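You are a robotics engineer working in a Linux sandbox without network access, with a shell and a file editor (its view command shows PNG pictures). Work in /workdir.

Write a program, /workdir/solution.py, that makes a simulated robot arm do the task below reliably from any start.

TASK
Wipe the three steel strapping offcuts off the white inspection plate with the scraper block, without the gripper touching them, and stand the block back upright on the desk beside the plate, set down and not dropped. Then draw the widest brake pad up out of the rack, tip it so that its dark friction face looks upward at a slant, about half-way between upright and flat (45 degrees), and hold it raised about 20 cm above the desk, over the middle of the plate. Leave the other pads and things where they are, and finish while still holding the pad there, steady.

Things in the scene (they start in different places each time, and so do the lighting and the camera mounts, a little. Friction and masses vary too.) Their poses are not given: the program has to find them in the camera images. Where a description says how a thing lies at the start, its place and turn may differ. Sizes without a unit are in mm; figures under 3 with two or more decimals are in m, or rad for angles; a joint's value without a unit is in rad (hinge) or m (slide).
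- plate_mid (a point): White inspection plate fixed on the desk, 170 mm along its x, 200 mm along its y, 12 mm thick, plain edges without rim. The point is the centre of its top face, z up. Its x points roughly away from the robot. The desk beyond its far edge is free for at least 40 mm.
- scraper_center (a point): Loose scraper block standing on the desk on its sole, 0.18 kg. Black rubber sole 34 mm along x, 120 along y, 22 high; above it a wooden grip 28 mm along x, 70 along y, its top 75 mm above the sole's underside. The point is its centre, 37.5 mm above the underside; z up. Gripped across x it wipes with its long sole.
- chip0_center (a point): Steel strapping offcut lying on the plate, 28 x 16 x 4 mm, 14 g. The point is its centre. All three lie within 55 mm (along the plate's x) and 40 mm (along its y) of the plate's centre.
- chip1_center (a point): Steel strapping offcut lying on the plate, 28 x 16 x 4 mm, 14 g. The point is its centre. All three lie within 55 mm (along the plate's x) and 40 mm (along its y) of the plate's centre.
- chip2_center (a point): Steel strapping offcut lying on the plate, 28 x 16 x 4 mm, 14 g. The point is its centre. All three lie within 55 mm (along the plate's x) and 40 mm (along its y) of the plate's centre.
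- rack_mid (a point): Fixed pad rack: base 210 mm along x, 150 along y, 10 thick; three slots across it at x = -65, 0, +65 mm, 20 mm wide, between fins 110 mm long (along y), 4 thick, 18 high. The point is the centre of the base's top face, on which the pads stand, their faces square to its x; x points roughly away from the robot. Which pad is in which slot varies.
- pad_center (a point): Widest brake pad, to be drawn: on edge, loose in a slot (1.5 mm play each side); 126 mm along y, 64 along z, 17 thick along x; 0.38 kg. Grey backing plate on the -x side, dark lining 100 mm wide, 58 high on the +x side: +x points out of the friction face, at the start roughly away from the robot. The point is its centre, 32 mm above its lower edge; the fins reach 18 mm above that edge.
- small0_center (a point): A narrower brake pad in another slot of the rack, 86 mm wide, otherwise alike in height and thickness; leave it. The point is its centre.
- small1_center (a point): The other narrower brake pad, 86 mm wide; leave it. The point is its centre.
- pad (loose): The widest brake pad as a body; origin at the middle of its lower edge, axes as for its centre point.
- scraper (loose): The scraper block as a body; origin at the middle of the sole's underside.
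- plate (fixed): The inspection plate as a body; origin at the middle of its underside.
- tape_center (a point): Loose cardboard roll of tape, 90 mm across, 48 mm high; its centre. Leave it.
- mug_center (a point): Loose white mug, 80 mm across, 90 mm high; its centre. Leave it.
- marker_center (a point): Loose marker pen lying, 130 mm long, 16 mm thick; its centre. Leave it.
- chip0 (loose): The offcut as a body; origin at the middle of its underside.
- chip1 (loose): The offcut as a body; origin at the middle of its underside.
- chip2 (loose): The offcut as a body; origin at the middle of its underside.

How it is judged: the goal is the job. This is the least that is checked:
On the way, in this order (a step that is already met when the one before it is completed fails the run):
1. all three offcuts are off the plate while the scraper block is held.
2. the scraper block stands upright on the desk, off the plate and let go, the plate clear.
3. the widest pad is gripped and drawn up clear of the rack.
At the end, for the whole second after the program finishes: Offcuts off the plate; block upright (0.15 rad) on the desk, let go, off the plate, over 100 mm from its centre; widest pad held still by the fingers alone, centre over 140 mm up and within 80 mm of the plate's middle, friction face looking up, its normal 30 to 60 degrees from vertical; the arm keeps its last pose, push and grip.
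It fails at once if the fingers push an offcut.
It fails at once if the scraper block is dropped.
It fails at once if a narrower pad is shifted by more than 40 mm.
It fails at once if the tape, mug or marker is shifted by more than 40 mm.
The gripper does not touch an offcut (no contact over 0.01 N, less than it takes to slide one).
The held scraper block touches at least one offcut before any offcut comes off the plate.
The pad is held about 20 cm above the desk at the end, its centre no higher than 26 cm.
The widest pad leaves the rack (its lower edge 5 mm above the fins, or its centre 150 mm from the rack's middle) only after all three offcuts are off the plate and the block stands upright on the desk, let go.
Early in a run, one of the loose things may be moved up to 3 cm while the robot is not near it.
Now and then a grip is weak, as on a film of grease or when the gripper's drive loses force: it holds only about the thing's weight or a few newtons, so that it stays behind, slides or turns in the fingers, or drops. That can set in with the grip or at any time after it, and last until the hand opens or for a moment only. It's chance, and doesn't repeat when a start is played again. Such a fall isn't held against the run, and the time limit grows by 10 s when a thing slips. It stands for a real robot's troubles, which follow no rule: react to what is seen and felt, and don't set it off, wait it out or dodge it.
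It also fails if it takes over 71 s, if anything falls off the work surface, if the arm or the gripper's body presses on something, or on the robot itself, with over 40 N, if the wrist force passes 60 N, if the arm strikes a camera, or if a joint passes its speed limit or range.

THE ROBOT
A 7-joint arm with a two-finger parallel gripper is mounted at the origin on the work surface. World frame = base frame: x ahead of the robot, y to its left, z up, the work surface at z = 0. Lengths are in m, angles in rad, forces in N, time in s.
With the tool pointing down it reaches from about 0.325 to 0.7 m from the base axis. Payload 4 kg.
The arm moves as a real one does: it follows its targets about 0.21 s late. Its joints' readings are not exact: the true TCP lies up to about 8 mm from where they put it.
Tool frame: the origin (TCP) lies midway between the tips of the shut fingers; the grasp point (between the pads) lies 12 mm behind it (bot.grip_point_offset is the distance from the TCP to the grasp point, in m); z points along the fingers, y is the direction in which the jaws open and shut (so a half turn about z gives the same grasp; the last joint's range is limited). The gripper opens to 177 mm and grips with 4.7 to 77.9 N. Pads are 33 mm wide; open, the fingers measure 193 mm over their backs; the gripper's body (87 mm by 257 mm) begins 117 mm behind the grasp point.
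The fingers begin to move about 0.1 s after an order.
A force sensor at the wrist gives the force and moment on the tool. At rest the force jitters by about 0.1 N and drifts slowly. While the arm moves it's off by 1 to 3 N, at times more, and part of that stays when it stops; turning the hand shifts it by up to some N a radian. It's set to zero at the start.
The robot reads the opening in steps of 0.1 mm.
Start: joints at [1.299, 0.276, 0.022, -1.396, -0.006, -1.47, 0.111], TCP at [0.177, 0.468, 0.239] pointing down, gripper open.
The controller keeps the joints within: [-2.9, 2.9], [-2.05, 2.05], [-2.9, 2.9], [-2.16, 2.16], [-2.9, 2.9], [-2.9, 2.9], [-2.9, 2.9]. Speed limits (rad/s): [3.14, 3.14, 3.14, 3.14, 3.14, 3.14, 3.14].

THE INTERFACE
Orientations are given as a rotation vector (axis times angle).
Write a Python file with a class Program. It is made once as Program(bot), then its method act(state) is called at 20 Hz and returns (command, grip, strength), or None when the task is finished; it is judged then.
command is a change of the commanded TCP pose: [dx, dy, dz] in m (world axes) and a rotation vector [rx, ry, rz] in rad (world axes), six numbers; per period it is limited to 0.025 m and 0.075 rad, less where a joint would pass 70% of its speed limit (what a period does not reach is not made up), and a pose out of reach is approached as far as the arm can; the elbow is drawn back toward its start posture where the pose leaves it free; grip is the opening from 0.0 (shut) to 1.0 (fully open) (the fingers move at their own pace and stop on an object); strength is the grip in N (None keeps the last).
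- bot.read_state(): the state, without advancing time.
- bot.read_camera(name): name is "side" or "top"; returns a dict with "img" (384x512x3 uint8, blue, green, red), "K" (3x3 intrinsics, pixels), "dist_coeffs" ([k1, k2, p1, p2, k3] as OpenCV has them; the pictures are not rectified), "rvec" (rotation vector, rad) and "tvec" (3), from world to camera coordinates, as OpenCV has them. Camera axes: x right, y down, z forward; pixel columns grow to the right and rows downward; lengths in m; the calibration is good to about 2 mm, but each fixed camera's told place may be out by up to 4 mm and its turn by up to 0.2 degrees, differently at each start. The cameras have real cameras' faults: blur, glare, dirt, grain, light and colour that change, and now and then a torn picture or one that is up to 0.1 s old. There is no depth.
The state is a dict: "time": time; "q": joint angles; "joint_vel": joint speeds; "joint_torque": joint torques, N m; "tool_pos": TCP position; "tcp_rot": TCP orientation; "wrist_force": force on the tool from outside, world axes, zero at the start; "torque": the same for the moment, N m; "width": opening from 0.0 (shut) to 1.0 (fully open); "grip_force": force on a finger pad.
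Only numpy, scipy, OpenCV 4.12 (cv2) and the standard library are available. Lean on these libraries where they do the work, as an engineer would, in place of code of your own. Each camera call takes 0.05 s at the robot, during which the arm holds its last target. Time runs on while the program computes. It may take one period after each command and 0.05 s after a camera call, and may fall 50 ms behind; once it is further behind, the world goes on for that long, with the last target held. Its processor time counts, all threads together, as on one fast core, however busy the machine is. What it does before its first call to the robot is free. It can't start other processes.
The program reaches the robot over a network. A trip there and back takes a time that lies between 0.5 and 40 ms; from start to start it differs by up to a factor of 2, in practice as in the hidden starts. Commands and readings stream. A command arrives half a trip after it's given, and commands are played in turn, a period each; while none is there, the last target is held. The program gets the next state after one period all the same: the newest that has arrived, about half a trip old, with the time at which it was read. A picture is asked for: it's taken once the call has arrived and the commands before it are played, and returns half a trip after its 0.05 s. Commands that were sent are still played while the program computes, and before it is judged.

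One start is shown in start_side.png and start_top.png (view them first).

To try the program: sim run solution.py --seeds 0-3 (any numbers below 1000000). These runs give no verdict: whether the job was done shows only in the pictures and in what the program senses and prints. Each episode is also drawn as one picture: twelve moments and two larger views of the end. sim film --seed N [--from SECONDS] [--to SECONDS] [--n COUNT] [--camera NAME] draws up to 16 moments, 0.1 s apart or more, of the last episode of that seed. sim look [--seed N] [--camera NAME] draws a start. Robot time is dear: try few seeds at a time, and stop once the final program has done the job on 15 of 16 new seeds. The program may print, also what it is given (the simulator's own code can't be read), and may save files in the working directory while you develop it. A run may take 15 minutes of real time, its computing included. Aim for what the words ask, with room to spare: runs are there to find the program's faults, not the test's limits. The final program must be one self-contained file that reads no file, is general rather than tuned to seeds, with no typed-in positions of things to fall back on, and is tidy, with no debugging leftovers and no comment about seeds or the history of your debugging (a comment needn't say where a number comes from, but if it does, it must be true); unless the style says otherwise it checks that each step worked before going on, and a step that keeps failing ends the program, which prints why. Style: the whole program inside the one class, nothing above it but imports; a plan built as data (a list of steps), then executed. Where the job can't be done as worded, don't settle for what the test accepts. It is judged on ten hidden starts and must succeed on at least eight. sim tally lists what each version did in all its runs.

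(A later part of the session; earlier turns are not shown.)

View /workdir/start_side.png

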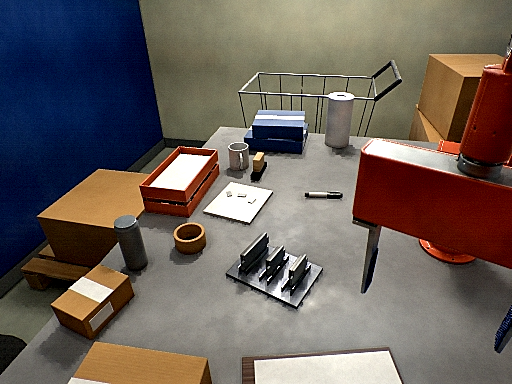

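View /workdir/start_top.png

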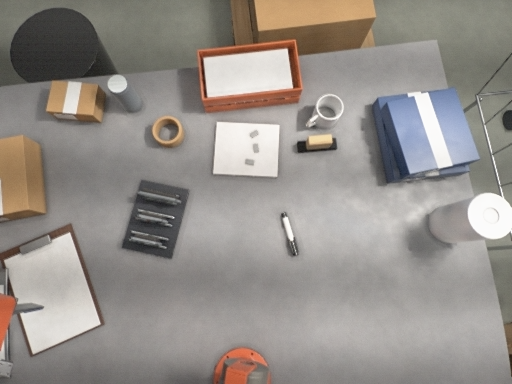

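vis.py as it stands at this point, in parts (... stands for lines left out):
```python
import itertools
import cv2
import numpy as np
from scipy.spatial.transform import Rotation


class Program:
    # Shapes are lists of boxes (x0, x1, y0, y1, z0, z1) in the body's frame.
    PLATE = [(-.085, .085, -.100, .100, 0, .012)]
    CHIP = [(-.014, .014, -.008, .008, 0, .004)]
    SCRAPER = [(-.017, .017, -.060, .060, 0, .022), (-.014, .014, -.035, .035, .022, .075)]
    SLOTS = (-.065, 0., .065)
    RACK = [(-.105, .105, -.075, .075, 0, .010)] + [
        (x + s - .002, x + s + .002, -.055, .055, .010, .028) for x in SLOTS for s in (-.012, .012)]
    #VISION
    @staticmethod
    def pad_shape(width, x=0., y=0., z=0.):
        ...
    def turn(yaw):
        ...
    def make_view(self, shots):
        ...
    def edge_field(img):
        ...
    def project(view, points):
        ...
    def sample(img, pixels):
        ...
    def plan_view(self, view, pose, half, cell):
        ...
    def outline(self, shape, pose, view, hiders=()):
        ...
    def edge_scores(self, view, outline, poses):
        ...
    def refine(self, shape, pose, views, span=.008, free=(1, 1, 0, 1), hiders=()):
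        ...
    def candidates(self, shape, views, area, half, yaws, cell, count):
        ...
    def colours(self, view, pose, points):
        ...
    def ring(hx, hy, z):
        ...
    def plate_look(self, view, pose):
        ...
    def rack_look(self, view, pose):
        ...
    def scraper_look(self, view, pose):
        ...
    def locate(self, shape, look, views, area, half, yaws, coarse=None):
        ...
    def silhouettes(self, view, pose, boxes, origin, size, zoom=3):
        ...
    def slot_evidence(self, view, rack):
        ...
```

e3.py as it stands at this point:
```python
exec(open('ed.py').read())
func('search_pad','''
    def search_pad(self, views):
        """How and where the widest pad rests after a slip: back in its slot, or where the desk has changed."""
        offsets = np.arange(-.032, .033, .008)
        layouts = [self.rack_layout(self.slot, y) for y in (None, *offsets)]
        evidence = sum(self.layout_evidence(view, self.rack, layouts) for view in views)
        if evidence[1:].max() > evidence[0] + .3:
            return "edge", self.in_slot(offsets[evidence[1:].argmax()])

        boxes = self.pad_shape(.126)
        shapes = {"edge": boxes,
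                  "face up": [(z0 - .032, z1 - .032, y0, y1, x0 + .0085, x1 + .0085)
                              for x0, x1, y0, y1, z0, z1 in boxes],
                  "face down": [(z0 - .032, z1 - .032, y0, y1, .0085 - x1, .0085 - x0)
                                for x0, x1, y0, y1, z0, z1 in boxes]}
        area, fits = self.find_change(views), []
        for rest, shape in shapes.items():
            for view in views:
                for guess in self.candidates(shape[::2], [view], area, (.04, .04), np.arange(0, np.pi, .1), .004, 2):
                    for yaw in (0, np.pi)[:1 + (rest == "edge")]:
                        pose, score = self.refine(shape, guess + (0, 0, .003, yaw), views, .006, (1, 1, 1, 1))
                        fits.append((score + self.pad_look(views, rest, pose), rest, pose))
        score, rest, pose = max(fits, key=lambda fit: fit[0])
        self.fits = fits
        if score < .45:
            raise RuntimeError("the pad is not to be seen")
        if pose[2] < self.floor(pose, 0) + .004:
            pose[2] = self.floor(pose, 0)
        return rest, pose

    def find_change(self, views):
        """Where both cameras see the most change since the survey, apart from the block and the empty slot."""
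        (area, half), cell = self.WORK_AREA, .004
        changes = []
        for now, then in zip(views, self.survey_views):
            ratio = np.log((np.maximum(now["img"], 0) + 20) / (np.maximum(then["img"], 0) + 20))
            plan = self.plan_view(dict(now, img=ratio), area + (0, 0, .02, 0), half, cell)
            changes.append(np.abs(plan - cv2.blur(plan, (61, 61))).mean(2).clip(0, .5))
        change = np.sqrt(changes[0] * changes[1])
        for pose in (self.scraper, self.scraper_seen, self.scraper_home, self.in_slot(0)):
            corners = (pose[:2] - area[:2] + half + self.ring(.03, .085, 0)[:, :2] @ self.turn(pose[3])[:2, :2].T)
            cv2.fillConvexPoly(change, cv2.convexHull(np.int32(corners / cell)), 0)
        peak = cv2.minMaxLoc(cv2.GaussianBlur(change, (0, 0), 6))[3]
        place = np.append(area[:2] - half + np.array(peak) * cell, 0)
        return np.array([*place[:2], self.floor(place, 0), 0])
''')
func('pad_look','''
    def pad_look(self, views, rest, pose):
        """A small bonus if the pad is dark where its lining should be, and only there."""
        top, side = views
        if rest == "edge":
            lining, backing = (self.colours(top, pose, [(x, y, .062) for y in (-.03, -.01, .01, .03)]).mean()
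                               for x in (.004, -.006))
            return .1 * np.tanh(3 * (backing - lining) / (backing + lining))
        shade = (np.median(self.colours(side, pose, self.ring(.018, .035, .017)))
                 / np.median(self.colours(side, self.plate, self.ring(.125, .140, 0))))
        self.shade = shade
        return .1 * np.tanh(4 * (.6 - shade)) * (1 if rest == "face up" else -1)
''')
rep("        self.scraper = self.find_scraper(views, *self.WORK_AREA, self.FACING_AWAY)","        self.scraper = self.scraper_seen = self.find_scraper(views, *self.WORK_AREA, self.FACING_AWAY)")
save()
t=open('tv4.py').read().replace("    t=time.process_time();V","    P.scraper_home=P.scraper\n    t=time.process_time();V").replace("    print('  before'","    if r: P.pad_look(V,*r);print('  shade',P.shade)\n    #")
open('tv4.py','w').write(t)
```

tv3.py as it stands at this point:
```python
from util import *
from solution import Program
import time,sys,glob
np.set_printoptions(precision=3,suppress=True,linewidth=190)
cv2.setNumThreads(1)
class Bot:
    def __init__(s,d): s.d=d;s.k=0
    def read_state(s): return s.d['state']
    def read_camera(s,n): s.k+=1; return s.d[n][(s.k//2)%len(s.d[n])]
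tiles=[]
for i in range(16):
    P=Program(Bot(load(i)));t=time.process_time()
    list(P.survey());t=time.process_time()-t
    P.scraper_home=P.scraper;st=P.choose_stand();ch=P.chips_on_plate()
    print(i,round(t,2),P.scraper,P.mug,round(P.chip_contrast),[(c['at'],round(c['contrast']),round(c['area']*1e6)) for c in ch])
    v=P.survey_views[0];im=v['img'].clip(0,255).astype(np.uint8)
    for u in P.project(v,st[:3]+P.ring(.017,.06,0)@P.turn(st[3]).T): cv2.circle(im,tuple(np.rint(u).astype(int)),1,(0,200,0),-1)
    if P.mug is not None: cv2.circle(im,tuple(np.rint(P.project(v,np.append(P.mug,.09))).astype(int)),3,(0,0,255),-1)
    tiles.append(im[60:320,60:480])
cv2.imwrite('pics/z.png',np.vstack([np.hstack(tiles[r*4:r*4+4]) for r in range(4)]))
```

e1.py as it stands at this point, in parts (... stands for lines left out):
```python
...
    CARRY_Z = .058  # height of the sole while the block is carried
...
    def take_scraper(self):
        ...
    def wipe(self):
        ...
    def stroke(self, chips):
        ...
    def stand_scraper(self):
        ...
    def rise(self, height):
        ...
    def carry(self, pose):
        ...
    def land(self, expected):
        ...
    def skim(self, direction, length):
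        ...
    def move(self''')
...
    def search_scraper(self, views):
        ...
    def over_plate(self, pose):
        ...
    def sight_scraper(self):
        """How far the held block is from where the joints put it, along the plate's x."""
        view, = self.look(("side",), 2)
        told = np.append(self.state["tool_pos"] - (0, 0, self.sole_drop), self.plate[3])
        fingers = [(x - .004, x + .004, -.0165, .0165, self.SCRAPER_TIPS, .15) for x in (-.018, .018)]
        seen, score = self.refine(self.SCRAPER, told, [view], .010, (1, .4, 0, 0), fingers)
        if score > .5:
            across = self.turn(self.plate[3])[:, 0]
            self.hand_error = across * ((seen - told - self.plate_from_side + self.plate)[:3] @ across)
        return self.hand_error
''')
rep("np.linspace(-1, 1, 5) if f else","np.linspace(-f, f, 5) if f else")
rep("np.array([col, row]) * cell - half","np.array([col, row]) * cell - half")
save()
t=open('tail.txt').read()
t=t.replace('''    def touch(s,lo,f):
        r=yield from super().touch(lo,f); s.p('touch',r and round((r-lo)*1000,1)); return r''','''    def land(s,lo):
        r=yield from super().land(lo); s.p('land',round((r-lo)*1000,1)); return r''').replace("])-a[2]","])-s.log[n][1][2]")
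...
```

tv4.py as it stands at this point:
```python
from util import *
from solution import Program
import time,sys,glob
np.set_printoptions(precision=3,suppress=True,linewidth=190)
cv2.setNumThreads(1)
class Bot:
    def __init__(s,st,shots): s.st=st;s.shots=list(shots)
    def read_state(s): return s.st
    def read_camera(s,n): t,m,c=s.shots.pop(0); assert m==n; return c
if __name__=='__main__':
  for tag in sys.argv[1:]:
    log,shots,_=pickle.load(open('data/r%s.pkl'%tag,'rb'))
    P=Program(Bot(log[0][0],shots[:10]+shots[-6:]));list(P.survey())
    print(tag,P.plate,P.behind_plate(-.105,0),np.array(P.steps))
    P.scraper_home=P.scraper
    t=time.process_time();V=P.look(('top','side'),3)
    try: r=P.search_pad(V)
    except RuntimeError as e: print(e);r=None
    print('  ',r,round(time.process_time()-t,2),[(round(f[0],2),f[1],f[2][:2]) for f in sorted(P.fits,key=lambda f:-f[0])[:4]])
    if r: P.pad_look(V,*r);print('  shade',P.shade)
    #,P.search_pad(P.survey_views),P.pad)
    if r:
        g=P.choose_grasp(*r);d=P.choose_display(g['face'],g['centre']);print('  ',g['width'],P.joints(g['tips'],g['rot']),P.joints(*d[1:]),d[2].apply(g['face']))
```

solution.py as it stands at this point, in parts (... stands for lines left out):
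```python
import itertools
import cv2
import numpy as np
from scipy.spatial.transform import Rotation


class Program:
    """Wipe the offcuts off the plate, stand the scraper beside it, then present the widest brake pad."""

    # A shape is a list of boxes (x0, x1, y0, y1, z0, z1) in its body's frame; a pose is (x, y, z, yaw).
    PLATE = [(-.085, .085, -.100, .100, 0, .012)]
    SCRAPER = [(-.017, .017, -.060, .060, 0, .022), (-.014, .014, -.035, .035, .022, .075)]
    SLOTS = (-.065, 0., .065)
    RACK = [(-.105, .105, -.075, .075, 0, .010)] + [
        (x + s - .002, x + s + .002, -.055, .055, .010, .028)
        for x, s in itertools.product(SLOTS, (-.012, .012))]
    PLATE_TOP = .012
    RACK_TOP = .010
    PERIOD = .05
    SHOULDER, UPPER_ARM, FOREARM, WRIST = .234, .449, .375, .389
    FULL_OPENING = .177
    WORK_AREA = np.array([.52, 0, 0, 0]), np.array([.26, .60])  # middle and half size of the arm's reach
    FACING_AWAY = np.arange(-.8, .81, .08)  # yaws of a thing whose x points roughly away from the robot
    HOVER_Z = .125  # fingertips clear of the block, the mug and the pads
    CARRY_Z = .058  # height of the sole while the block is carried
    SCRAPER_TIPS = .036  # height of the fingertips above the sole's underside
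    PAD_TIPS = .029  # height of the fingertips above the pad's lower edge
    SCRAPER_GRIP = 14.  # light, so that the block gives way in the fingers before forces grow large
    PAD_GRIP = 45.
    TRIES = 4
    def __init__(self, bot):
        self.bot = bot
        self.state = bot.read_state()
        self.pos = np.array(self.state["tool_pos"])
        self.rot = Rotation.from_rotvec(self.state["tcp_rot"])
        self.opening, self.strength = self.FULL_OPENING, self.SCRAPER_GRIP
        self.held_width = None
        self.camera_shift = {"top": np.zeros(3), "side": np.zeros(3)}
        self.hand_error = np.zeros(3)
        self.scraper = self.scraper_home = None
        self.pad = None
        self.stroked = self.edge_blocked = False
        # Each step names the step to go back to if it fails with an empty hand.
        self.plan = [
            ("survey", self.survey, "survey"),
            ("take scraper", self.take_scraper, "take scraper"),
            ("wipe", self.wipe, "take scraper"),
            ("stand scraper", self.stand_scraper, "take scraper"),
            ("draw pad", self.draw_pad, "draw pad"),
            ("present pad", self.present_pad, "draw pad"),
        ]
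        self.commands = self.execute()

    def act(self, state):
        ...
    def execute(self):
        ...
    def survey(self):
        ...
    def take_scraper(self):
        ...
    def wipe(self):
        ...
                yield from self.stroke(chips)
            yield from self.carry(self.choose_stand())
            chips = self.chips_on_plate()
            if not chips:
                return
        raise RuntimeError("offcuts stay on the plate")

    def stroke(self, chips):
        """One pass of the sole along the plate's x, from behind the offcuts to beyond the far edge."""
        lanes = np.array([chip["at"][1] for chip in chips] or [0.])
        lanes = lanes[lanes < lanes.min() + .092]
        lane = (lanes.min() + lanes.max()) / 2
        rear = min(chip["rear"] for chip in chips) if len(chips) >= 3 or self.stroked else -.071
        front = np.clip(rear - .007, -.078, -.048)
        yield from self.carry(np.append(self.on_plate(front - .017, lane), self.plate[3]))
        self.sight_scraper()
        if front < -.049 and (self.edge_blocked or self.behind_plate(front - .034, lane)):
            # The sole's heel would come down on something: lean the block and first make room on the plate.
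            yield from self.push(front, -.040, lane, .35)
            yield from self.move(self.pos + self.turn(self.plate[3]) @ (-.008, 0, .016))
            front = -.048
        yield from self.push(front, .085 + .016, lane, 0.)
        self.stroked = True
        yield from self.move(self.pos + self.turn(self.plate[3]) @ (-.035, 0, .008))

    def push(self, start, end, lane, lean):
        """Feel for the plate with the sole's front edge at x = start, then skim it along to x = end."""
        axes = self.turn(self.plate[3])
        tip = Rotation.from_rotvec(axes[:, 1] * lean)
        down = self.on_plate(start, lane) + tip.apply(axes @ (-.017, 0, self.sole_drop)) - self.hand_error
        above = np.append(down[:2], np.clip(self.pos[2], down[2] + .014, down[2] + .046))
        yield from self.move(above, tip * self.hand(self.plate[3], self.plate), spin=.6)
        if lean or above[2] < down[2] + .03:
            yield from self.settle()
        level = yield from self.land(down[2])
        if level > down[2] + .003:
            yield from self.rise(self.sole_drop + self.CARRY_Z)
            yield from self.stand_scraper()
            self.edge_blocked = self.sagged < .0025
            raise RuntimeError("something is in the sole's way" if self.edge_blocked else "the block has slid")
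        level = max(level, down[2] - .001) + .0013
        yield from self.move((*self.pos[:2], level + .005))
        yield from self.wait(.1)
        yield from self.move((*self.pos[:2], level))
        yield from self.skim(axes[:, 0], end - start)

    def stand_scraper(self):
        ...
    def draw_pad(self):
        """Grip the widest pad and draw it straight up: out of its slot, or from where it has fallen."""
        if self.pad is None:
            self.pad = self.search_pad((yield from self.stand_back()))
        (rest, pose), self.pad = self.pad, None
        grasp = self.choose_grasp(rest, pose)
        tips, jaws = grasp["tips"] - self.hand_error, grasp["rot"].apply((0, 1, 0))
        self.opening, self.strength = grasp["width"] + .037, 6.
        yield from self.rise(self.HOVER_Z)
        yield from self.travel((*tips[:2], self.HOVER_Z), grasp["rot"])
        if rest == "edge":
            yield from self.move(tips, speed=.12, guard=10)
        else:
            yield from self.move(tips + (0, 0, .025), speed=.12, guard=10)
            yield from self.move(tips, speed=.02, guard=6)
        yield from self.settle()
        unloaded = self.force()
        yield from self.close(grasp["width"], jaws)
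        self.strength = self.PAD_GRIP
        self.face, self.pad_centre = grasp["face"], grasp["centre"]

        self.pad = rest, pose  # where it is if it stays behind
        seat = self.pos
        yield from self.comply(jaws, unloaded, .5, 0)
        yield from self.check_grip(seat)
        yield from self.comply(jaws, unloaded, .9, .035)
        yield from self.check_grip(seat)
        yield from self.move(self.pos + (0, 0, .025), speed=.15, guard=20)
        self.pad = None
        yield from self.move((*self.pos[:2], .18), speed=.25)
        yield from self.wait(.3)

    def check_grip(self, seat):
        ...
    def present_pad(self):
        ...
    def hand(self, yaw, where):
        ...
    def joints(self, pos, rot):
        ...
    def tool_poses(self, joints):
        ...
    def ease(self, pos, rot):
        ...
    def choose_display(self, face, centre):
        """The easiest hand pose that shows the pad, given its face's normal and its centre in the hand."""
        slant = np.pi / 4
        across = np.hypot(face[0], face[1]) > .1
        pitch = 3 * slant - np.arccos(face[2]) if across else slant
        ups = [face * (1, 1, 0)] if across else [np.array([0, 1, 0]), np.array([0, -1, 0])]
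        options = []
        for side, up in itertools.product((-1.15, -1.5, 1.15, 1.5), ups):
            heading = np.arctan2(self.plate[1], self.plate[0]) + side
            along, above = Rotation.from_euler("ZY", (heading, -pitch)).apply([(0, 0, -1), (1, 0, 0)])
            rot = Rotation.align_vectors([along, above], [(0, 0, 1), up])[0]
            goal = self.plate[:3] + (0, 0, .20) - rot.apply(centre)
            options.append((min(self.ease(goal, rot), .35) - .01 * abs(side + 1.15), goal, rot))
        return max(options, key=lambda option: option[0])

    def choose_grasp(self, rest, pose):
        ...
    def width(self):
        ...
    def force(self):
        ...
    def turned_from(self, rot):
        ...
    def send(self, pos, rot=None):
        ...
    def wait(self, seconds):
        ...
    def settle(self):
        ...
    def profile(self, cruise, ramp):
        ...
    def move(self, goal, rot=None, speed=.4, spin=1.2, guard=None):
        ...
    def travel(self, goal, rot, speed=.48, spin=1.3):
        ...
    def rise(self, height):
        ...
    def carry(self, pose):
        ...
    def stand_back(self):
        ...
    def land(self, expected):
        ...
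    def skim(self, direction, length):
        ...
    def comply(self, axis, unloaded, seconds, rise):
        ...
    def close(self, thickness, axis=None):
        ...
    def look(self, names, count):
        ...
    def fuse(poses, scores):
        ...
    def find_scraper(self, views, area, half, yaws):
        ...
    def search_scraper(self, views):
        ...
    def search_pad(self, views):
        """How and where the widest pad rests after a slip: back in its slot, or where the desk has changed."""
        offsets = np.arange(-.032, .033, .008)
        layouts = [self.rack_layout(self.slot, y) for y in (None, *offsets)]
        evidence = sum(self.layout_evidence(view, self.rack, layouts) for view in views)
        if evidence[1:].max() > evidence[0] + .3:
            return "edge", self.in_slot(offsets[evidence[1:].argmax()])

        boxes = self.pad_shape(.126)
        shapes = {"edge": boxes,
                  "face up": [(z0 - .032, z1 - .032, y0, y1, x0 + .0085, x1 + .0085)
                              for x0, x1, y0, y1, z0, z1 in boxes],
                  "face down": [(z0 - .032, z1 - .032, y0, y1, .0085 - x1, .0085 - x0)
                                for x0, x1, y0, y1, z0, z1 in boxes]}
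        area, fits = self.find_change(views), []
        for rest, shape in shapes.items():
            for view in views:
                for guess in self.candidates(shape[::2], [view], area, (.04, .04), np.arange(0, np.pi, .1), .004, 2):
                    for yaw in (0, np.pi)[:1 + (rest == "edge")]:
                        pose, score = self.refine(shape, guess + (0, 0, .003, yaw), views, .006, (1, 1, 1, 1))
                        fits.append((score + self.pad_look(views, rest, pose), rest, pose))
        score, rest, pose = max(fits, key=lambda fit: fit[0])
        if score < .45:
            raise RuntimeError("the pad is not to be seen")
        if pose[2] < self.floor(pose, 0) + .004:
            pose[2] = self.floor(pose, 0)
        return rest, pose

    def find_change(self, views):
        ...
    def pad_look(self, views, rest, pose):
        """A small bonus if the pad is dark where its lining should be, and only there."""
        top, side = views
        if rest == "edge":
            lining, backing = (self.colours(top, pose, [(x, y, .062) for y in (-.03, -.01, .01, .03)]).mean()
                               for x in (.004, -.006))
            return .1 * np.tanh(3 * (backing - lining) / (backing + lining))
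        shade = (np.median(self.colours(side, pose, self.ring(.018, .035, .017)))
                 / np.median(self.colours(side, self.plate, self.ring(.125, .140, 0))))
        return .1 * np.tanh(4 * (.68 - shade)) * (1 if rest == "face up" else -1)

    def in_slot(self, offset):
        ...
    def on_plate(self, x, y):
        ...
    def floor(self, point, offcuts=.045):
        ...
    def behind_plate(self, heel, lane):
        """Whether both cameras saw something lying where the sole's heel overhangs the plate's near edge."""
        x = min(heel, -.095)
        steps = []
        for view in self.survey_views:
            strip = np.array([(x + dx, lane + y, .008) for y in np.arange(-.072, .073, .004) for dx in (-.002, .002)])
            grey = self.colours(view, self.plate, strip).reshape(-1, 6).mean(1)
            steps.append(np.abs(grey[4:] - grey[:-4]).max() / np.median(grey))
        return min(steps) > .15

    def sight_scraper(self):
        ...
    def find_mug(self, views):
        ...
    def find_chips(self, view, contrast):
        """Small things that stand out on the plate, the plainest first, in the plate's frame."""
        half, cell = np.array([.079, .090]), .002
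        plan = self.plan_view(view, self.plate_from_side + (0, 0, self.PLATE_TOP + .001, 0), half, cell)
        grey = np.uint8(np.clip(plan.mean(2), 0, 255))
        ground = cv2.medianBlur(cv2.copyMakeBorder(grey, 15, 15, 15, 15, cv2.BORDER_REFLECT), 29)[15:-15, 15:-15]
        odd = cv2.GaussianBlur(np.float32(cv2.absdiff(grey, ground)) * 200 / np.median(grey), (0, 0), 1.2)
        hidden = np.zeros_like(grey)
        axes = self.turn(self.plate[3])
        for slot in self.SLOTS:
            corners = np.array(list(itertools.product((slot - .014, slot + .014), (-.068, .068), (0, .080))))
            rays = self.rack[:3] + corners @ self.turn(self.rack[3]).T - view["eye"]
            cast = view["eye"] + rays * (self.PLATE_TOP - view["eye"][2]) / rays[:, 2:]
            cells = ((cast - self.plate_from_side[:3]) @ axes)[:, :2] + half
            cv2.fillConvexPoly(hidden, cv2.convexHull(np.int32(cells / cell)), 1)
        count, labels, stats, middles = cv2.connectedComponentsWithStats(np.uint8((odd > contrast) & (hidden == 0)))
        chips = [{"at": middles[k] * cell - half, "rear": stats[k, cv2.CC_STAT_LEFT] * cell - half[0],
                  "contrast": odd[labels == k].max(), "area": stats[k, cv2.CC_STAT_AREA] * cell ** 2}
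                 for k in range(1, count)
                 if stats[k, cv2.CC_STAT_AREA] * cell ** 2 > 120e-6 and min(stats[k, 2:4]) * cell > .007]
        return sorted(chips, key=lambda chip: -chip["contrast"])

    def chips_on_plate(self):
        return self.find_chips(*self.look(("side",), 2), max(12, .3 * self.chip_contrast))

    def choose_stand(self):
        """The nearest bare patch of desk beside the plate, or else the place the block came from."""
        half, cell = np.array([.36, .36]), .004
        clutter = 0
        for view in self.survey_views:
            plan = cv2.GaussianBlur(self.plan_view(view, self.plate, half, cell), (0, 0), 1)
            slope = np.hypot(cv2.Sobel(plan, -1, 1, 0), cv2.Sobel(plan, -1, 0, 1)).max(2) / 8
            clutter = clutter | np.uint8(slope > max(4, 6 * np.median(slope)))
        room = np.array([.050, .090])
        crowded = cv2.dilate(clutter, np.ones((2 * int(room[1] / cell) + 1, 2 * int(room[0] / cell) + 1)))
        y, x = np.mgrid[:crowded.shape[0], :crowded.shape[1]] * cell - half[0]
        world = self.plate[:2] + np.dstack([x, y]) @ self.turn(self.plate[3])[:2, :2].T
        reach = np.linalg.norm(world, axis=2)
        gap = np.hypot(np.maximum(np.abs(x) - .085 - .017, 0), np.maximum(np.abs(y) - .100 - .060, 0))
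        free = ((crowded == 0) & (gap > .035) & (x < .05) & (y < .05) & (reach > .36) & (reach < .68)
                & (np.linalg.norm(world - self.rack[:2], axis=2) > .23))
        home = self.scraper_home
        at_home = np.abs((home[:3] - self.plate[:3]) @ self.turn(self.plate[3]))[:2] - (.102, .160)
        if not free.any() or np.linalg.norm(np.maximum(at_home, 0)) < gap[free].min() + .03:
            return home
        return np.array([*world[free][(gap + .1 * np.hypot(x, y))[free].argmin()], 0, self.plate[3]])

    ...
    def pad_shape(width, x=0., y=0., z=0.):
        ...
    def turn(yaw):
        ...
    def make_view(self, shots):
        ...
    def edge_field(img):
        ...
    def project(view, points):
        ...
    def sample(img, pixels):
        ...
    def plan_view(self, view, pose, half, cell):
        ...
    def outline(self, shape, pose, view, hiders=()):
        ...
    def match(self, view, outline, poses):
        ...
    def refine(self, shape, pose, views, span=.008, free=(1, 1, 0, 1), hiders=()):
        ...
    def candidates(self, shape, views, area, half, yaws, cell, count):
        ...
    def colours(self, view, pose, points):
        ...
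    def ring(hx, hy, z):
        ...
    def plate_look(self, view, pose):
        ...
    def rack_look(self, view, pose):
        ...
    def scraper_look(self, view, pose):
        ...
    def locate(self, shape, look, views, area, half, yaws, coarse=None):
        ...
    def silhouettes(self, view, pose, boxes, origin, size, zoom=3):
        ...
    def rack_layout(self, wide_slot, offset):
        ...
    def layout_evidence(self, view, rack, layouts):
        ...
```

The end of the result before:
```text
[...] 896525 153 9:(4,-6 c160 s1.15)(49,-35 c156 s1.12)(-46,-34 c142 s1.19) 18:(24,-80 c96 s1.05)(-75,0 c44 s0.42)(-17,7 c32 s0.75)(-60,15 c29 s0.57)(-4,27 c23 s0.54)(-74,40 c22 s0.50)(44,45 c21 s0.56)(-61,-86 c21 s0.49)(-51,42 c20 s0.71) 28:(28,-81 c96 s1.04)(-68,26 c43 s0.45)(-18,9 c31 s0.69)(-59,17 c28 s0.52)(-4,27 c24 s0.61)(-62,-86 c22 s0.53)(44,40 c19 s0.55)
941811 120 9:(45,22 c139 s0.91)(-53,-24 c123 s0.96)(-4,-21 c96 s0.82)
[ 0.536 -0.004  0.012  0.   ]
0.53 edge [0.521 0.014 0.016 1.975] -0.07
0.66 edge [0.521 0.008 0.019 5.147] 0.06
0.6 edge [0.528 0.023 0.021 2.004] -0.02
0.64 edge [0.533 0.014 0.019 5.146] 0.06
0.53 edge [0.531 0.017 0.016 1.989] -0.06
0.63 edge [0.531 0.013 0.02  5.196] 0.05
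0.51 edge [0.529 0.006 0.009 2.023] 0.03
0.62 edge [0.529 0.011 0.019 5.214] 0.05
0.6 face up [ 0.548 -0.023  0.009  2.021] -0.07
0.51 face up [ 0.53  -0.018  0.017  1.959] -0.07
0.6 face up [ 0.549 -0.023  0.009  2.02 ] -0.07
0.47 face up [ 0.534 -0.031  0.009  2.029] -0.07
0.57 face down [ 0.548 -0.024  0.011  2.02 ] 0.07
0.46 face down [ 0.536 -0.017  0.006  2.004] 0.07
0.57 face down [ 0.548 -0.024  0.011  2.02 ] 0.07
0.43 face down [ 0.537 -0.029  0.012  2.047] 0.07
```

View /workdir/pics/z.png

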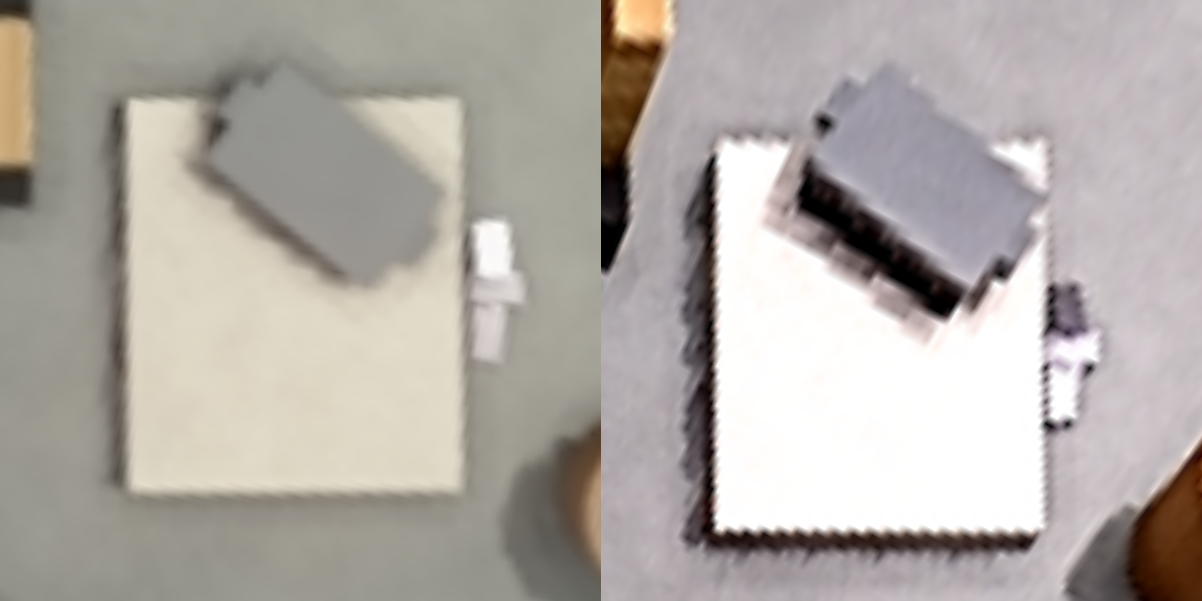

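```bash
cd /workdir; cat > e4.py <<'E'
exec(open('ed.py').read())
rep('''    SCRAPER = [''','''    CHIP = [(-.014, .014, -.008, .008, 0, .004)]
    SCRAPER = [''')
rep('''        self.stroked = self.edge_blocked = False
''','''        self.stroked = self.edge_blocked = False
        self.marks = []  # spots on the plate that were swept over when seen as offcuts
        self.missed_rests = []  # ways of lying in which the pad was reached for in vain
''')
func('stroke','''
    def stroke(self, chips):
        """One pass of the sole along the plate's x, from behind the offcuts to beyond the far edge."""
        if not self.stroked:
            chips = [chip for chip in chips if (np.abs(chip["at"]) < (.068, .052)).all()]
        lanes = np.array([chip["at"][1] for chip in chips] or [0.])
        lanes = lanes[lanes < lanes.min() + .092]
        lane = np.clip((lanes.min() + lanes.max()) / 2, -.04, .04)
        rear = min(chip["rear"] for chip in chips) if len(chips) >= 3 or self.stroked else -.071
        front = np.clip(rear - .007, -.078, -.048)
        yield from self.carry(np.append(self.on_plate(front - .017, lane), self.plate[3]))
        self.sight_scraper()
        if front < -.049 and (self.edge_blocked or self.behind_plate(front - .034, lane)):
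            # The sole's heel would come down on something: lean the block and first make room on the plate.
            yield from self.push(front, -.036, lane, .35)
            yield from self.move(self.pos + self.turn(self.plate[3]) @ (-.008, 0, .016))
            front = -.046
        yield from self.push(front, .085 + .016, lane, 0.)
        if self.stroked:
            self.marks += [chip["at"] for chip in chips if abs(chip["at"][1] - lane) < .056]
        self.stroked = True
        yield from self.move(self.pos + self.turn(self.plate[3]) @ (-.010, 0, .010))
''')
rep('''        level = max(level, down[2] - .001) + .0013
        yield from self.move((*self.pos[:2], level + .005))
        yield from self.wait(.1)
        yield from self.move((*self.pos[:2], level))
        yield from self.skim(axes[:, 0], end - start)
''','''        yield from self.skim(axes[:, 0], end - start, max(level, down[2] - .001) + .001)
''')
func('skim','''
    def skim(self, direction, length, level):
        """Slide along at a height, rising wherever the sole bears on the plate.

        The joints stick when they start from rest, so the hand lifts off and glides in with a run-up."""
        run_up, lift = .014, .005
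        start = np.append(self.pos[:2], 0)
        yield from self.move(start + (0, 0, level + lift + .003))
        yield from self.wait(.2)
        yield from self.move(start - direction * run_up + (0, 0, level + lift))
        yield from self.wait(.2)
        unloaded, trim = self.force()[2], 0.
        for share in self.profile((length + run_up) / .065, .5):
            gone = share * (length + run_up) - run_up
            if self.force()[2] - unloaded > 5:
                level += .0001
            if gone > .015:
                trim = np.clip(trim + .05 * (level - self.state["tool_pos"][2]), -.001, .001)
            yield from self.send(start + direction * gone + (0, 0, level + trim + lift * max(-gone / run_up, 0)))
        yield from self.wait(.3)
''')
rep("        x = min(heel, -.095)\n","        x = min(heel - .006, -.096)\n")
rep("pitch = 3 * slant - np.arccos(face[2]) if across else slant","pitch = min(3 * slant - np.arccos(face[2]), np.pi / 2) if across else slant")
i=s.index("        count, labels, stats, middles");j=s.index("    def choose_stand")
s=s[:i]+'''        count, labels, stats, middles = cv2.connectedComponentsWithStats(np.uint8((odd > contrast) & (hidden == 0)))
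        chips = []
        for k in range(1, count):
            left, top, wide, high, area = stats[k]
            if area * cell ** 2 < 120e-6 or min(wide, high) * cell < .007:
                continue
            at = middles[k] * cell - half
            # What reaches in from the plate's rim is a shadow, unless it has an offcut's outline.
            if 0 in (left, top, grey.shape[1] - left - wide, grey.shape[0] - top - high):
                place = self.plate_from_side[:3] + axes @ (*at, self.PLATE_TOP)
                fits = [self.refine(self.CHIP, (*place, yaw), [view], .004) for yaw in np.arange(6) * np.pi / 6]
                if max(score for _, score in fits) < .75:
                    continue
            chips.append({"at": at, "rear": left * cell - half[0], "contrast": odd[labels == k].max()})
        return sorted(chips, key=lambda chip: -chip["contrast"])

    def chips_on_plate(self):
        """The offcuts now on the plate. A spot that the sole has swept over without moving it is not one."""
        chips = self.find_chips(*self.look(("side",), 2), max(12, .35 * self.chip_contrast))
        return [chip for chip in chips if all(np.linalg.norm(chip["at"] - mark) > .005 for mark in self.marks)]

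'''+s[j:]
rep('''                        pose, score = self.refine(shape, guess + (0, 0, .003, yaw), views, .006, (1, 1, 1, 1))
                        fits.append((score + self.pad_look(views, rest, pose), rest, pose))
''','''                        pose, _ = self.refine(shape, guess + (0, 0, .003, yaw), views, .006, (1, 1, 1, 1))
                        score = min(self.match(v, self.outline(shape, pose, v), pose[None])[0] for v in views)
                        score += self.pad_look(views, rest, pose) - .15 * self.missed_rests.count(rest)
                        fits.append((score, rest, pose))
''')
rep("if score < .45:\n            raise RuntimeError(\"the pad","self.fits = fits\n        if score < .2:\n            raise RuntimeError(\"the pad")
rep("return .1 * np.tanh(3 * (backing - lining) / (backing + lining))","return .1 * np.tanh(3 * (backing - lining) / (backing + lining)) - .15")
rep('''"""A small bonus if the pad is dark where its lining should be, and only there."""''','''"""A small bonus if the pad is dark where its lining should be; a fallen pad seldom stays on edge."""''')
rep('''        yield from self.close(grasp["width"], jaws)
''','''        self.missed_rests.append(rest)
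        yield from self.close(grasp["width"], jaws)
        self.missed_rests.clear()
''')
save()
t=open('tail.txt').read()
t=t.replace(",round(c['area']*1e6))",")").replace("])-s.log[n][1][2]","])-a[2]").replace("s.log[n+6:]","s.log[n+20:]").replace("Z[::8]","Z[:48:3]")
t+='''    def locate(s,*a):
        r=super().locate(*a); s.p('scores',r[1].round(2)); return r
'''
open('tail.txt','w').write(t)
t=open('tv4.py').read().replace(",np.array(P.steps)","").replace("P.scraper_home=P.scraper","P.scraper_home=P.scraper;P.scraper=_['scraper']").replace("    if r: P.pad_look","    #")
open('tv4.py','w').write(t)
E
python3 e4.py; OMP_NUM_THREADS=1 python3 tv4.py 352332 351332 355332 484358 220359 423360 061383 650470 | sed 's/np.float64//g;s/array//g' | grep "'"; sed -i '/self.fits = fits/d' solution.py
(cat solution.py tail.txt; sed 's/STEP/wipe/;s/LO,HI/5,230/' drop.txt) > dev2.py; sim run dev2.py --seeds 20-25 | grep -v  -e printed -e sight -e drawn
```

```text
   ('face up', ([0.586, 0.037, 0.   , 1.299])) 1.19 [((0.69), 'face up', ([0.586, 0.037])), ((0.69), 'face up', ([0.585, 0.037])), ((0.69), 'face up', ([0.589, 0.039])), ((0.6), 'face up', ([0.577, 0.039]))]
   ('face down', ([ 0.677, -0.098,  0.012,  1.66 ])) 1.24 [((0.75), 'face down', ([ 0.677, -0.098])), ((0.75), 'face down', ([ 0.677, -0.098])), ((0.66), 'face down', ([ 0.663, -0.099])), ((0.64), 'face down', ([ 0.661, -0.099]))]
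   ('face up', ([0.511, 0.182, 0.009, 2.523])) 1.27 [((0.56), 'face up', ([0.511, 0.182])), ((0.52), 'face up', ([0.512, 0.181])), ((0.38), 'face up', ([0.5  , 0.185])), ((0.24), 'face down', ([0.512, 0.187]))]
   ('face down', ([ 0.566, -0.134,  0.016,  1.608])) 1.28 [((0.58), 'face down', ([ 0.566, -0.134])), ((0.56), 'face down', ([ 0.557, -0.134])), ((0.5), 'face down', ([ 0.56 , -0.116])), ((0.48), 'face up', ([ 0.568, -0.135]))]
   ('face up', ([0.57 , 0.02 , 0.   , 2.277])) 1.18 [((0.56), 'face up', ([0.57, 0.02])), ((0.56), 'face up', ([0.57 , 0.019])), ((0.46), 'face up', ([0.565, 0.017])), ((0.41), 'face down', ([ 0.617, -0.012]))]
   ('face up', ([ 0.581, -0.079,  0.012,  2.82 ])) 1.25 [((0.44), 'face up', ([ 0.581, -0.079])), ((0.43), 'face down', ([ 0.579, -0.079])), ((0.42), 'face down', ([ 0.589, -0.081])), ((0.42), 'face down', ([ 0.579, -0.077]))]
   ('face down', ([ 0.577, -0.02 ,  0.012,  1.813])) 1.33 [((0.62), 'face down', ([ 0.577, -0.02 ])), ((0.62), 'face down', ([ 0.577, -0.02 ])), ((0.47), 'face down', ([ 0.559, -0.025])), ((0.47), 'face up', ([ 0.577, -0.02 ]))]
   ('face down', ([ 0.548, -0.024,  0.012,  2.02 ])) 1.28 [((0.6), 'face down', ([ 0.548, -0.024])), ((0.6), 'face down', ([ 0.548, -0.024])), ((0.49), 'face up', ([ 0.548, -0.023])), ((0.49), 'face up', ([ 0.549, -0.023]))]
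seed 20: ran (59.79 s, 3.81 s of it while the program computed)
  peaks (forces smoothed over 0.04 s; joint_speed as a share of its limit): {'wrist_N': 7.02, 'joint_speed': 0.32}
    log 560682
      0.0 scores [2.73 2.45]
      0.0 scores [1.39 1.13]
      0.0 scores [1.89 1.88]
      0.0 scraper [ 0.5672 -0.4098  0.      0.0717]
      0.0 plate [ 0.5013 -0.2074  0.      0.015 ] rack [ 0.496   0.2721  0.     -0.3254] -0.065 scr [ 0.5672 -0.4098  0.      0.0717]
      5.9 scores [1.85]
      5.9 scraper [ 0.5661 -0.4355  0.      0.0714]
      8.0 closed 0.0281 [-1.4 -0.9  1.6]
      9.0 chips [([0.005, -0.006], 161), ([0.049, -0.035], 157), ([-0.047, -0.035], 143)]
      10.9 push [-0.064  0.101 -0.021  0.   ]
      13.1 land 0.6
      17.2 skim F [-2.6 -1.  -2.9] [-0.4  0.4 -1.3] z [ 4.7  2.6  0.7  0.  -0.2 -0.3 -0.2 -0.2 -0.2 -0.1 -0.1 -0.1 -0.1 -0.1 -0.  -0. ]
      18.6 DROP at [ 0.4513 -0.3036  0.0952]
      18.8 WEAK 0.0 [ 0.4193 -0.3226  0.0953]
    19.3 s: 'wipe' failed: it slipped out of the fingers
      19.3 weak over 0.0 [ 0.3634 -0.354   0.0943]
      22.6 scores [0.39 1.31]
      22.6 scraper [0.4445 0.5308 0.     0.3894]
      28.3 scores [1.32]
      28.3 scraper [0.4737 0.522  0.     0.4028]
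    31.6 s: 'take scraper' failed: the fingers shut to 0 mm
      35.1 scores [0.45 1.32]
      35.1 scraper [0.444  0.5309 0.     0.387 ]
      38.6 scores [1.31]
      38.6 scraper [0.4446 0.5309 0.     0.3786]
    40.6 s: 'take scraper' failed: the fingers shut to 0 mm
      44.0 scores [0.44 1.32]
      44.0 scraper [0.4443 0.5309 0.     0.3875]
      47.5 scores [1.31]
      47.5 scraper [0.4445 0.5311 0.     0.3791]
    49.5 s: 'take scraper' failed: the fingers shut to 0 mm
      52.9 scores [0.47 1.32]
      52.9 scraper [0.4443 0.5309 0.     0.3866]
      56.4 scores [1.31]
      56.4 scraper [0.4444 0.5312 0.     0.3782]
    58.5 s: 'take scraper' failed: the fingers shut to 0 mm
    giving up: 'take scraper' keeps failing
    end [0.4437 0.5298 0.0353] [ 0.9065  0.8154  0.0909 -1.0642 -0.0695 -1.2672 -0.9678] [-2.4531 -1.5508 -0.0501] [-0.0128  0.0371 -0.0326] 0.0004549718151071026
seed 21: ran (37.73 s, 1.08 s of it while the program computed)
  peaks (forces smoothed over 0.04 s; joint_speed as a share of its limit): {'wrist_N': 9.64, 'joint_speed': 0.49}
    log 270476
      0.0 scores [2.68 2.15]
      0.0 scores [1.44 0.87]
      0.0 scores [1.91 1.84]
      0.0 scraper [ 0.447  -0.2776  0.      0.0451]
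      0.0 plate [ 0.5989 -0.1179  0.     -0.248 ] rack [ 0.4185  0.1456  0.     -0.5991] 0.065 scr [ 0.447  -0.2776  0.      0.0451]
      5.8 scores [1.75]
      5.8 scraper [ 0.4683 -0.3047  0.      0.1437]
      7.9 closed 0.028 [-1.9  1.9  5.8]
      8.8 chips [([0.054, -0.026], 167), ([-0.043, 0.032], 158), ([0.009, 0.01], 157)]
      10.9 push [-0.062  0.101  0.003  0.   ]
      13.2 land 0.1
      14.9 DROP at [ 0.5512 -0.1023  0.0478]
      15.1 WEAK 1.1 [ 0.5606 -0.1047  0.0479]
      15.5 weak over 13.5 [ 0.5856 -0.111   0.0485]
      17.3 skim F [-5.  -0.2 -2.6] [0.7 2.  5.4] z [ 3.5  1.6 -0.4 -1.  -1.1 -1.1 -1.  -0.4 -0.4 -0.3  0.   0.3  0.3  0.4  0.5  0.4]
      19.5 chips []
      21.6 land 1.8
      22.8 scores [1.71]
      22.8 scraper [ 0.4628 -0.3019  0.      0.0351]
      26.4 closed 0.0169 [ 1.1 -0.2  1.3]
      26.7 WEAK 12.8 [0.47   0.1094 0.0373]
    27.1 s: 'draw pad' failed: the grip is weak
      27.1 weak over 12.8 [0.4697 0.1092 0.0371]
      30.6 closed 0.0169 [-0.1 -0.2  0.7]
    36.4 s: done
    end [ 0.5993 -0.12    0.197 ] [ 0.5367  0.5667 -0.3023 -1.5502 -0.681  -1.1872  0.359 ] [ 0.3362 -1.6736 -2.6044] [1.4469 0.3532 0.0507] 0.016833957158962798
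seed 22: ran (55.88 s, 1.14 s of it while the program computed)
  peaks (forces smoothed over 0.04 s; joint_speed as a share of its limit): {'wrist_N': 22.37, 'joint_speed': 0.33}
    log 732155
      0.0 scores [2.61 2.3 ]
      0.0 scores [1.19 1.27]
      0.0 scores [1.89 1.98]
      0.0 scraper [ 0.5351 -0.3564  0.      0.2443]
      0.0 plate [ 0.6604 -0.0161  0.      0.0918] rack [0.6135 0.3388 0.     0.078 ] -0.065 scr [ 0.5351 -0.3564  0.      0.2443]
      5.9 scores [1.97]
      5.9 scraper [ 0.5361 -0.3585  0.      0.2364]
      8.1 closed 0.028 [ 0.4 -0.5  2.1]
      9.0 chips [([-0.003, 0.001], 140), ([0.055, -0.015], 139), ([-0.048, 0.034], 127)]
      11.3 push [-0.068  0.101  0.01   0.   ]
      13.0 DROP at [ 0.5757 -0.014   0.0487]
      13.1 WEAK 0.0 [ 0.5757 -0.014   0.0477]
      13.2 land 1.3
      13.6 weak over 14.1 [ 0.5741 -0.014   0.0502]
      17.4 skim F [-14.6  -2.   -2.4] [ 0.8  0.5 20.6] z [3.5 1.8 1.2 1.1 1.1 1.1 1.  1.  1.  1.  1.  1.  1.  1.1 1.6 1.8]
      19.5 chips [([0.074, -0.015], 112)]
      20.8 push [-0.048  0.101 -0.015  0.   ]
      22.4 land 3.5
      25.5 land 3.8
      26.7 scores [1.84]
      26.7 scraper [ 0.5081 -0.0315  0.      0.1991]
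    26.7 s: 'wipe' failed: the block has slid
      27.7 scores [1.83]
      27.7 scraper [ 0.5073 -0.0313  0.      0.1741]
      29.5 closed 0.028 [ 0.5 -0.6 -0.2]
      30.5 chips [([0.074, -0.016], 111)]
      31.7 push [-0.048  0.101 -0.016  0.   ]
      34.0 land -0.3
      37.9 skim F [-2.5 -1.3 -2.6] [1.  0.1 2.5] z [ 3.6  2.  -0.3 -1.  -1.  -1.1 -1.1 -1.1 -1.2 -1.1 -0.8 -0.6 -0.6 -0.5 -0.6 -0.6]
      40.0 chips []
      42.4 land 0.0
      43.7 scores [1.85]
      43.7 scraper [ 0.5082 -0.031   0.      0.211 ]
      47.2 closed 0.0169 [-2.7 -1.3  2.6]
    54.5 s: done
    end [ 0.6612 -0.0178  0.1964] [ 0.6649  0.674  -0.3374 -1.3838 -0.6282 -1.1905  0.2637] [ 0.1186  0.1396 -4.6372] [1.512  0.6674 0.0076] 0.016833957158962798
seed 23: ran (40.06 s, 1.13 s of it while the program computed)
  peaks (forces smoothed over 0.04 s; joint_speed as a share of its limit): {'wrist_N': 10.99, 'joint_speed': 0.39}
    log 470397
      0.0 scores [2.69 2.3 ]
      0.0 scores [1.37 1.34]
      0.0 scores [1.84 2.03]
      0.0 scraper [ 0.456  -0.2483  0.      0.1381]
      0.0 plate [ 0.5472  0.0401  0.     -0.2324] rack [0.4122 0.3076 0.     0.4003] 0.065 scr [ 0.456  -0.2483  0.      0.1381]
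      5.8 scores [1.9]
      5.8 scraper [ 0.4663 -0.2709  0.      0.1057]
      7.9 closed 0.028 [-0.9  1.8  2.7]
      8.8 chips [([0.043, 0.001], 102), ([0.005, -0.002], 100), ([-0.048, 0.034], 87)]
      11.1 push [-0.066  0.101  0.016  0.   ]
      13.3 land 0.3
      16.6 DROP at [0.5946 0.0453 0.0492]
      16.7 WEAK 0.0 [0.6041 0.0431 0.0493]
      17.1 weak over 13.4 [0.6241 0.0388 0.0497]
      17.4 skim F [-5.1 -0.2 -3. ] [0.1 2.1 5.9] z [ 4.5  2.5  0.8  0.2 -0.1 -0.2 -0.2 -0.2 -0.1 -0.1 -0.1 -0.1 -0.  -0.  -0.  -0. ]
      19.6 chips []
      21.4 land 3.9
      22.6 scores [1.93]
      22.6 scraper [ 0.376  -0.0303  0.     -0.2063]
      27.1 closed 0.0169 [1.2 5.  1.1]
      27.4 WEAK 19.3 [0.4702 0.3345 0.039 ]
    27.8 s: 'draw pad' failed: the grip is weak
      27.8 weak over 19.3 [0.4702 0.3345 0.039 ]
      31.2 closed 0.0169 [-0.5  3.1 -0.7]
    38.7 s: done
    end [0.5482 0.0382 0.1966] [ 0.9319  0.4742 -0.3647 -1.7136 -0.6778 -1.1735  0.4358] [-0.6701 -2.0286 -1.8685] [1.3786 0.8096 0.0405] 0.016833957158962798
seed 24: ran (53.22 s, 1.62 s of it while the program computed)
  peaks (forces smoothed over 0.04 s; joint_speed as a share of its limit): {'wrist_N': 7.15, 'joint_speed': 0.34}
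    log 117217
      0.0 scores [2.67 2.36]
      0.0 scores [1.19 1.28]
      0.0 scores [2.05 1.93]
      0.0 scraper [ 0.4027 -0.2977  0.     -0.2303]
      0.0 plate [ 0.5945 -0.1556  0.      0.0015] rack [ 0.4875  0.1894  0.     -0.0946] 0.065 scr [ 0.4027 -0.2977  0.     -0.2303]
      5.9 scores [1.94]
      5.9 scraper [ 0.3928 -0.3295  0.     -0.2258]
      8.0 closed 0.028 [ 0.3 -0.3  2.9]
      8.9 chips [([0.005, 0.023], 146), ([-0.046, 0.003], 143), ([0.053, -0.038], 133)]
      10.7 push [-0.066  0.101 -0.008  0.   ]
      13.0 land -0.3
      17.1 skim F [-0.9 -1.2 -3.2] [ 0.6  0.4 -1.6] z [ 4.9  3.   1.   0.2 -0.1 -0.2 -0.2 -0.2 -0.2 -0.1 -0.1 -0.1 -0.1 -0.1 -0.  -0. ]
      18.1 DROP at [ 0.6548 -0.1971  0.0937]
      18.2 WEAK 0.0 [ 0.6395 -0.2291  0.094 ]
    18.8 s: 'wipe' failed: it slipped out of the fingers
      18.8 weak over 0.0 [ 0.5785 -0.3495  0.0967]
      22.1 scores [1.85 1.49]
      22.1 scraper [ 0.6469 -0.2661  0.     -0.02  ]
      26.2 scores [1.56]
      26.2 scraper [ 0.6605 -0.2954  0.      0.2577]
      28.6 closed 0.0282 [-0.5 -2.2  0.7]
      29.6 chips []
      32.0 chips []
      34.7 land -0.8
      36.0 scores [1.79]
      36.0 scraper [ 0.5704 -0.3469  0.      0.185 ]
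      40.4 closed 0.0169 [-0.3  0.1  1.1]
      40.7 WEAK 11.7 [0.5529 0.1835 0.0381]
    41.1 s: 'draw pad' failed: the grip is weak
      41.1 weak over 11.7 [0.5529 0.1834 0.038 ]
      44.6 closed 0.0169 [-2.3 -0.8  4.8]
    51.9 s: done
    end [ 0.5947 -0.1578  0.1969] [ 0.5017  0.5906 -0.354  -1.528  -0.6483 -1.1729  0.3318] [ 1.0301  1.6334 -6.0248] [ 1.6224  0.2235 -0.0383] 0.016833957158962798
seed 25: ran (42.39 s, 0.8 s of it while the program computed)
  peaks (forces smoothed over 0.04 s; joint_speed as a share of its limit): {'wrist_N': 5.69, 'joint_speed': 0.32}
    log 939063
      0.0 scores [2.59 2.31]
      0.0 scores [1.37 1.14]
      0.0 scores [1.95 1.88]
      0.0 scraper [ 0.4524 -0.4092  0.     -0.4328]
      0.0 plate [ 0.6427 -0.1451  0.     -0.075 ] rack [0.5046 0.1868 0.     0.1089] 0.065 scr [ 0.4524 -0.4092  0.     -0.4328]
      6.2 scores [1.88]
      6.2 scraper [ 0.4508 -0.4118  0.     -0.4084]
      8.0 closed 0.0281 [-0.1 -0.1  3.2]
      8.9 chips [([0.045, 0.026], 139), ([-0.056, -0.023], 122), ([-0.006, -0.017], 96)]
      11.5 push [-0.076 -0.036  0.001  0.35 ]
      15.0 land -0.2
      17.2 skim F [-0.8 -0.3 -1.7] [ 0.3  0.6 -0.6] z [ 5.5  3.9  1.4  0.3 -0.  -0.2 -0.3 -0.3]
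      17.3 push [-0.046  0.101  0.001  0.   ]
      19.6 DROP at [ 0.583  -0.1392  0.0516]
      19.7 WEAK 0.0 [ 0.583  -0.1392  0.0496]
      20.2 weak over 14.0 [ 0.5838 -0.1393  0.0473]
      20.3 land -0.6
      24.1 skim F [-1.  -1.1 -2.3] [ 0.1  0.9 -0.5] z [ 5.2  3.5  1.2  0.3 -0.1 -0.2 -0.2 -0.2 -0.2 -0.1 -0.1 -0.1 -0.1 -0.1 -0.1 -0.1]
      26.2 chips []
      28.7 land -0.3
      30.0 scores [1.78]
      30.0 scraper [ 0.4941 -0.0849  0.      0.0301]
      33.6 closed 0.0169 [-0.  -0.1  1.9]
    41.1 s: done
    end [ 0.6431 -0.1472  0.1979] [ 0.4756  0.6736 -0.3497 -1.3844 -0.6204 -1.1896  0.2589] [-0.3658  0.411  -4.0195] [1.5678 0.3304 0.0018] 0.016833957158962798
6 run
```

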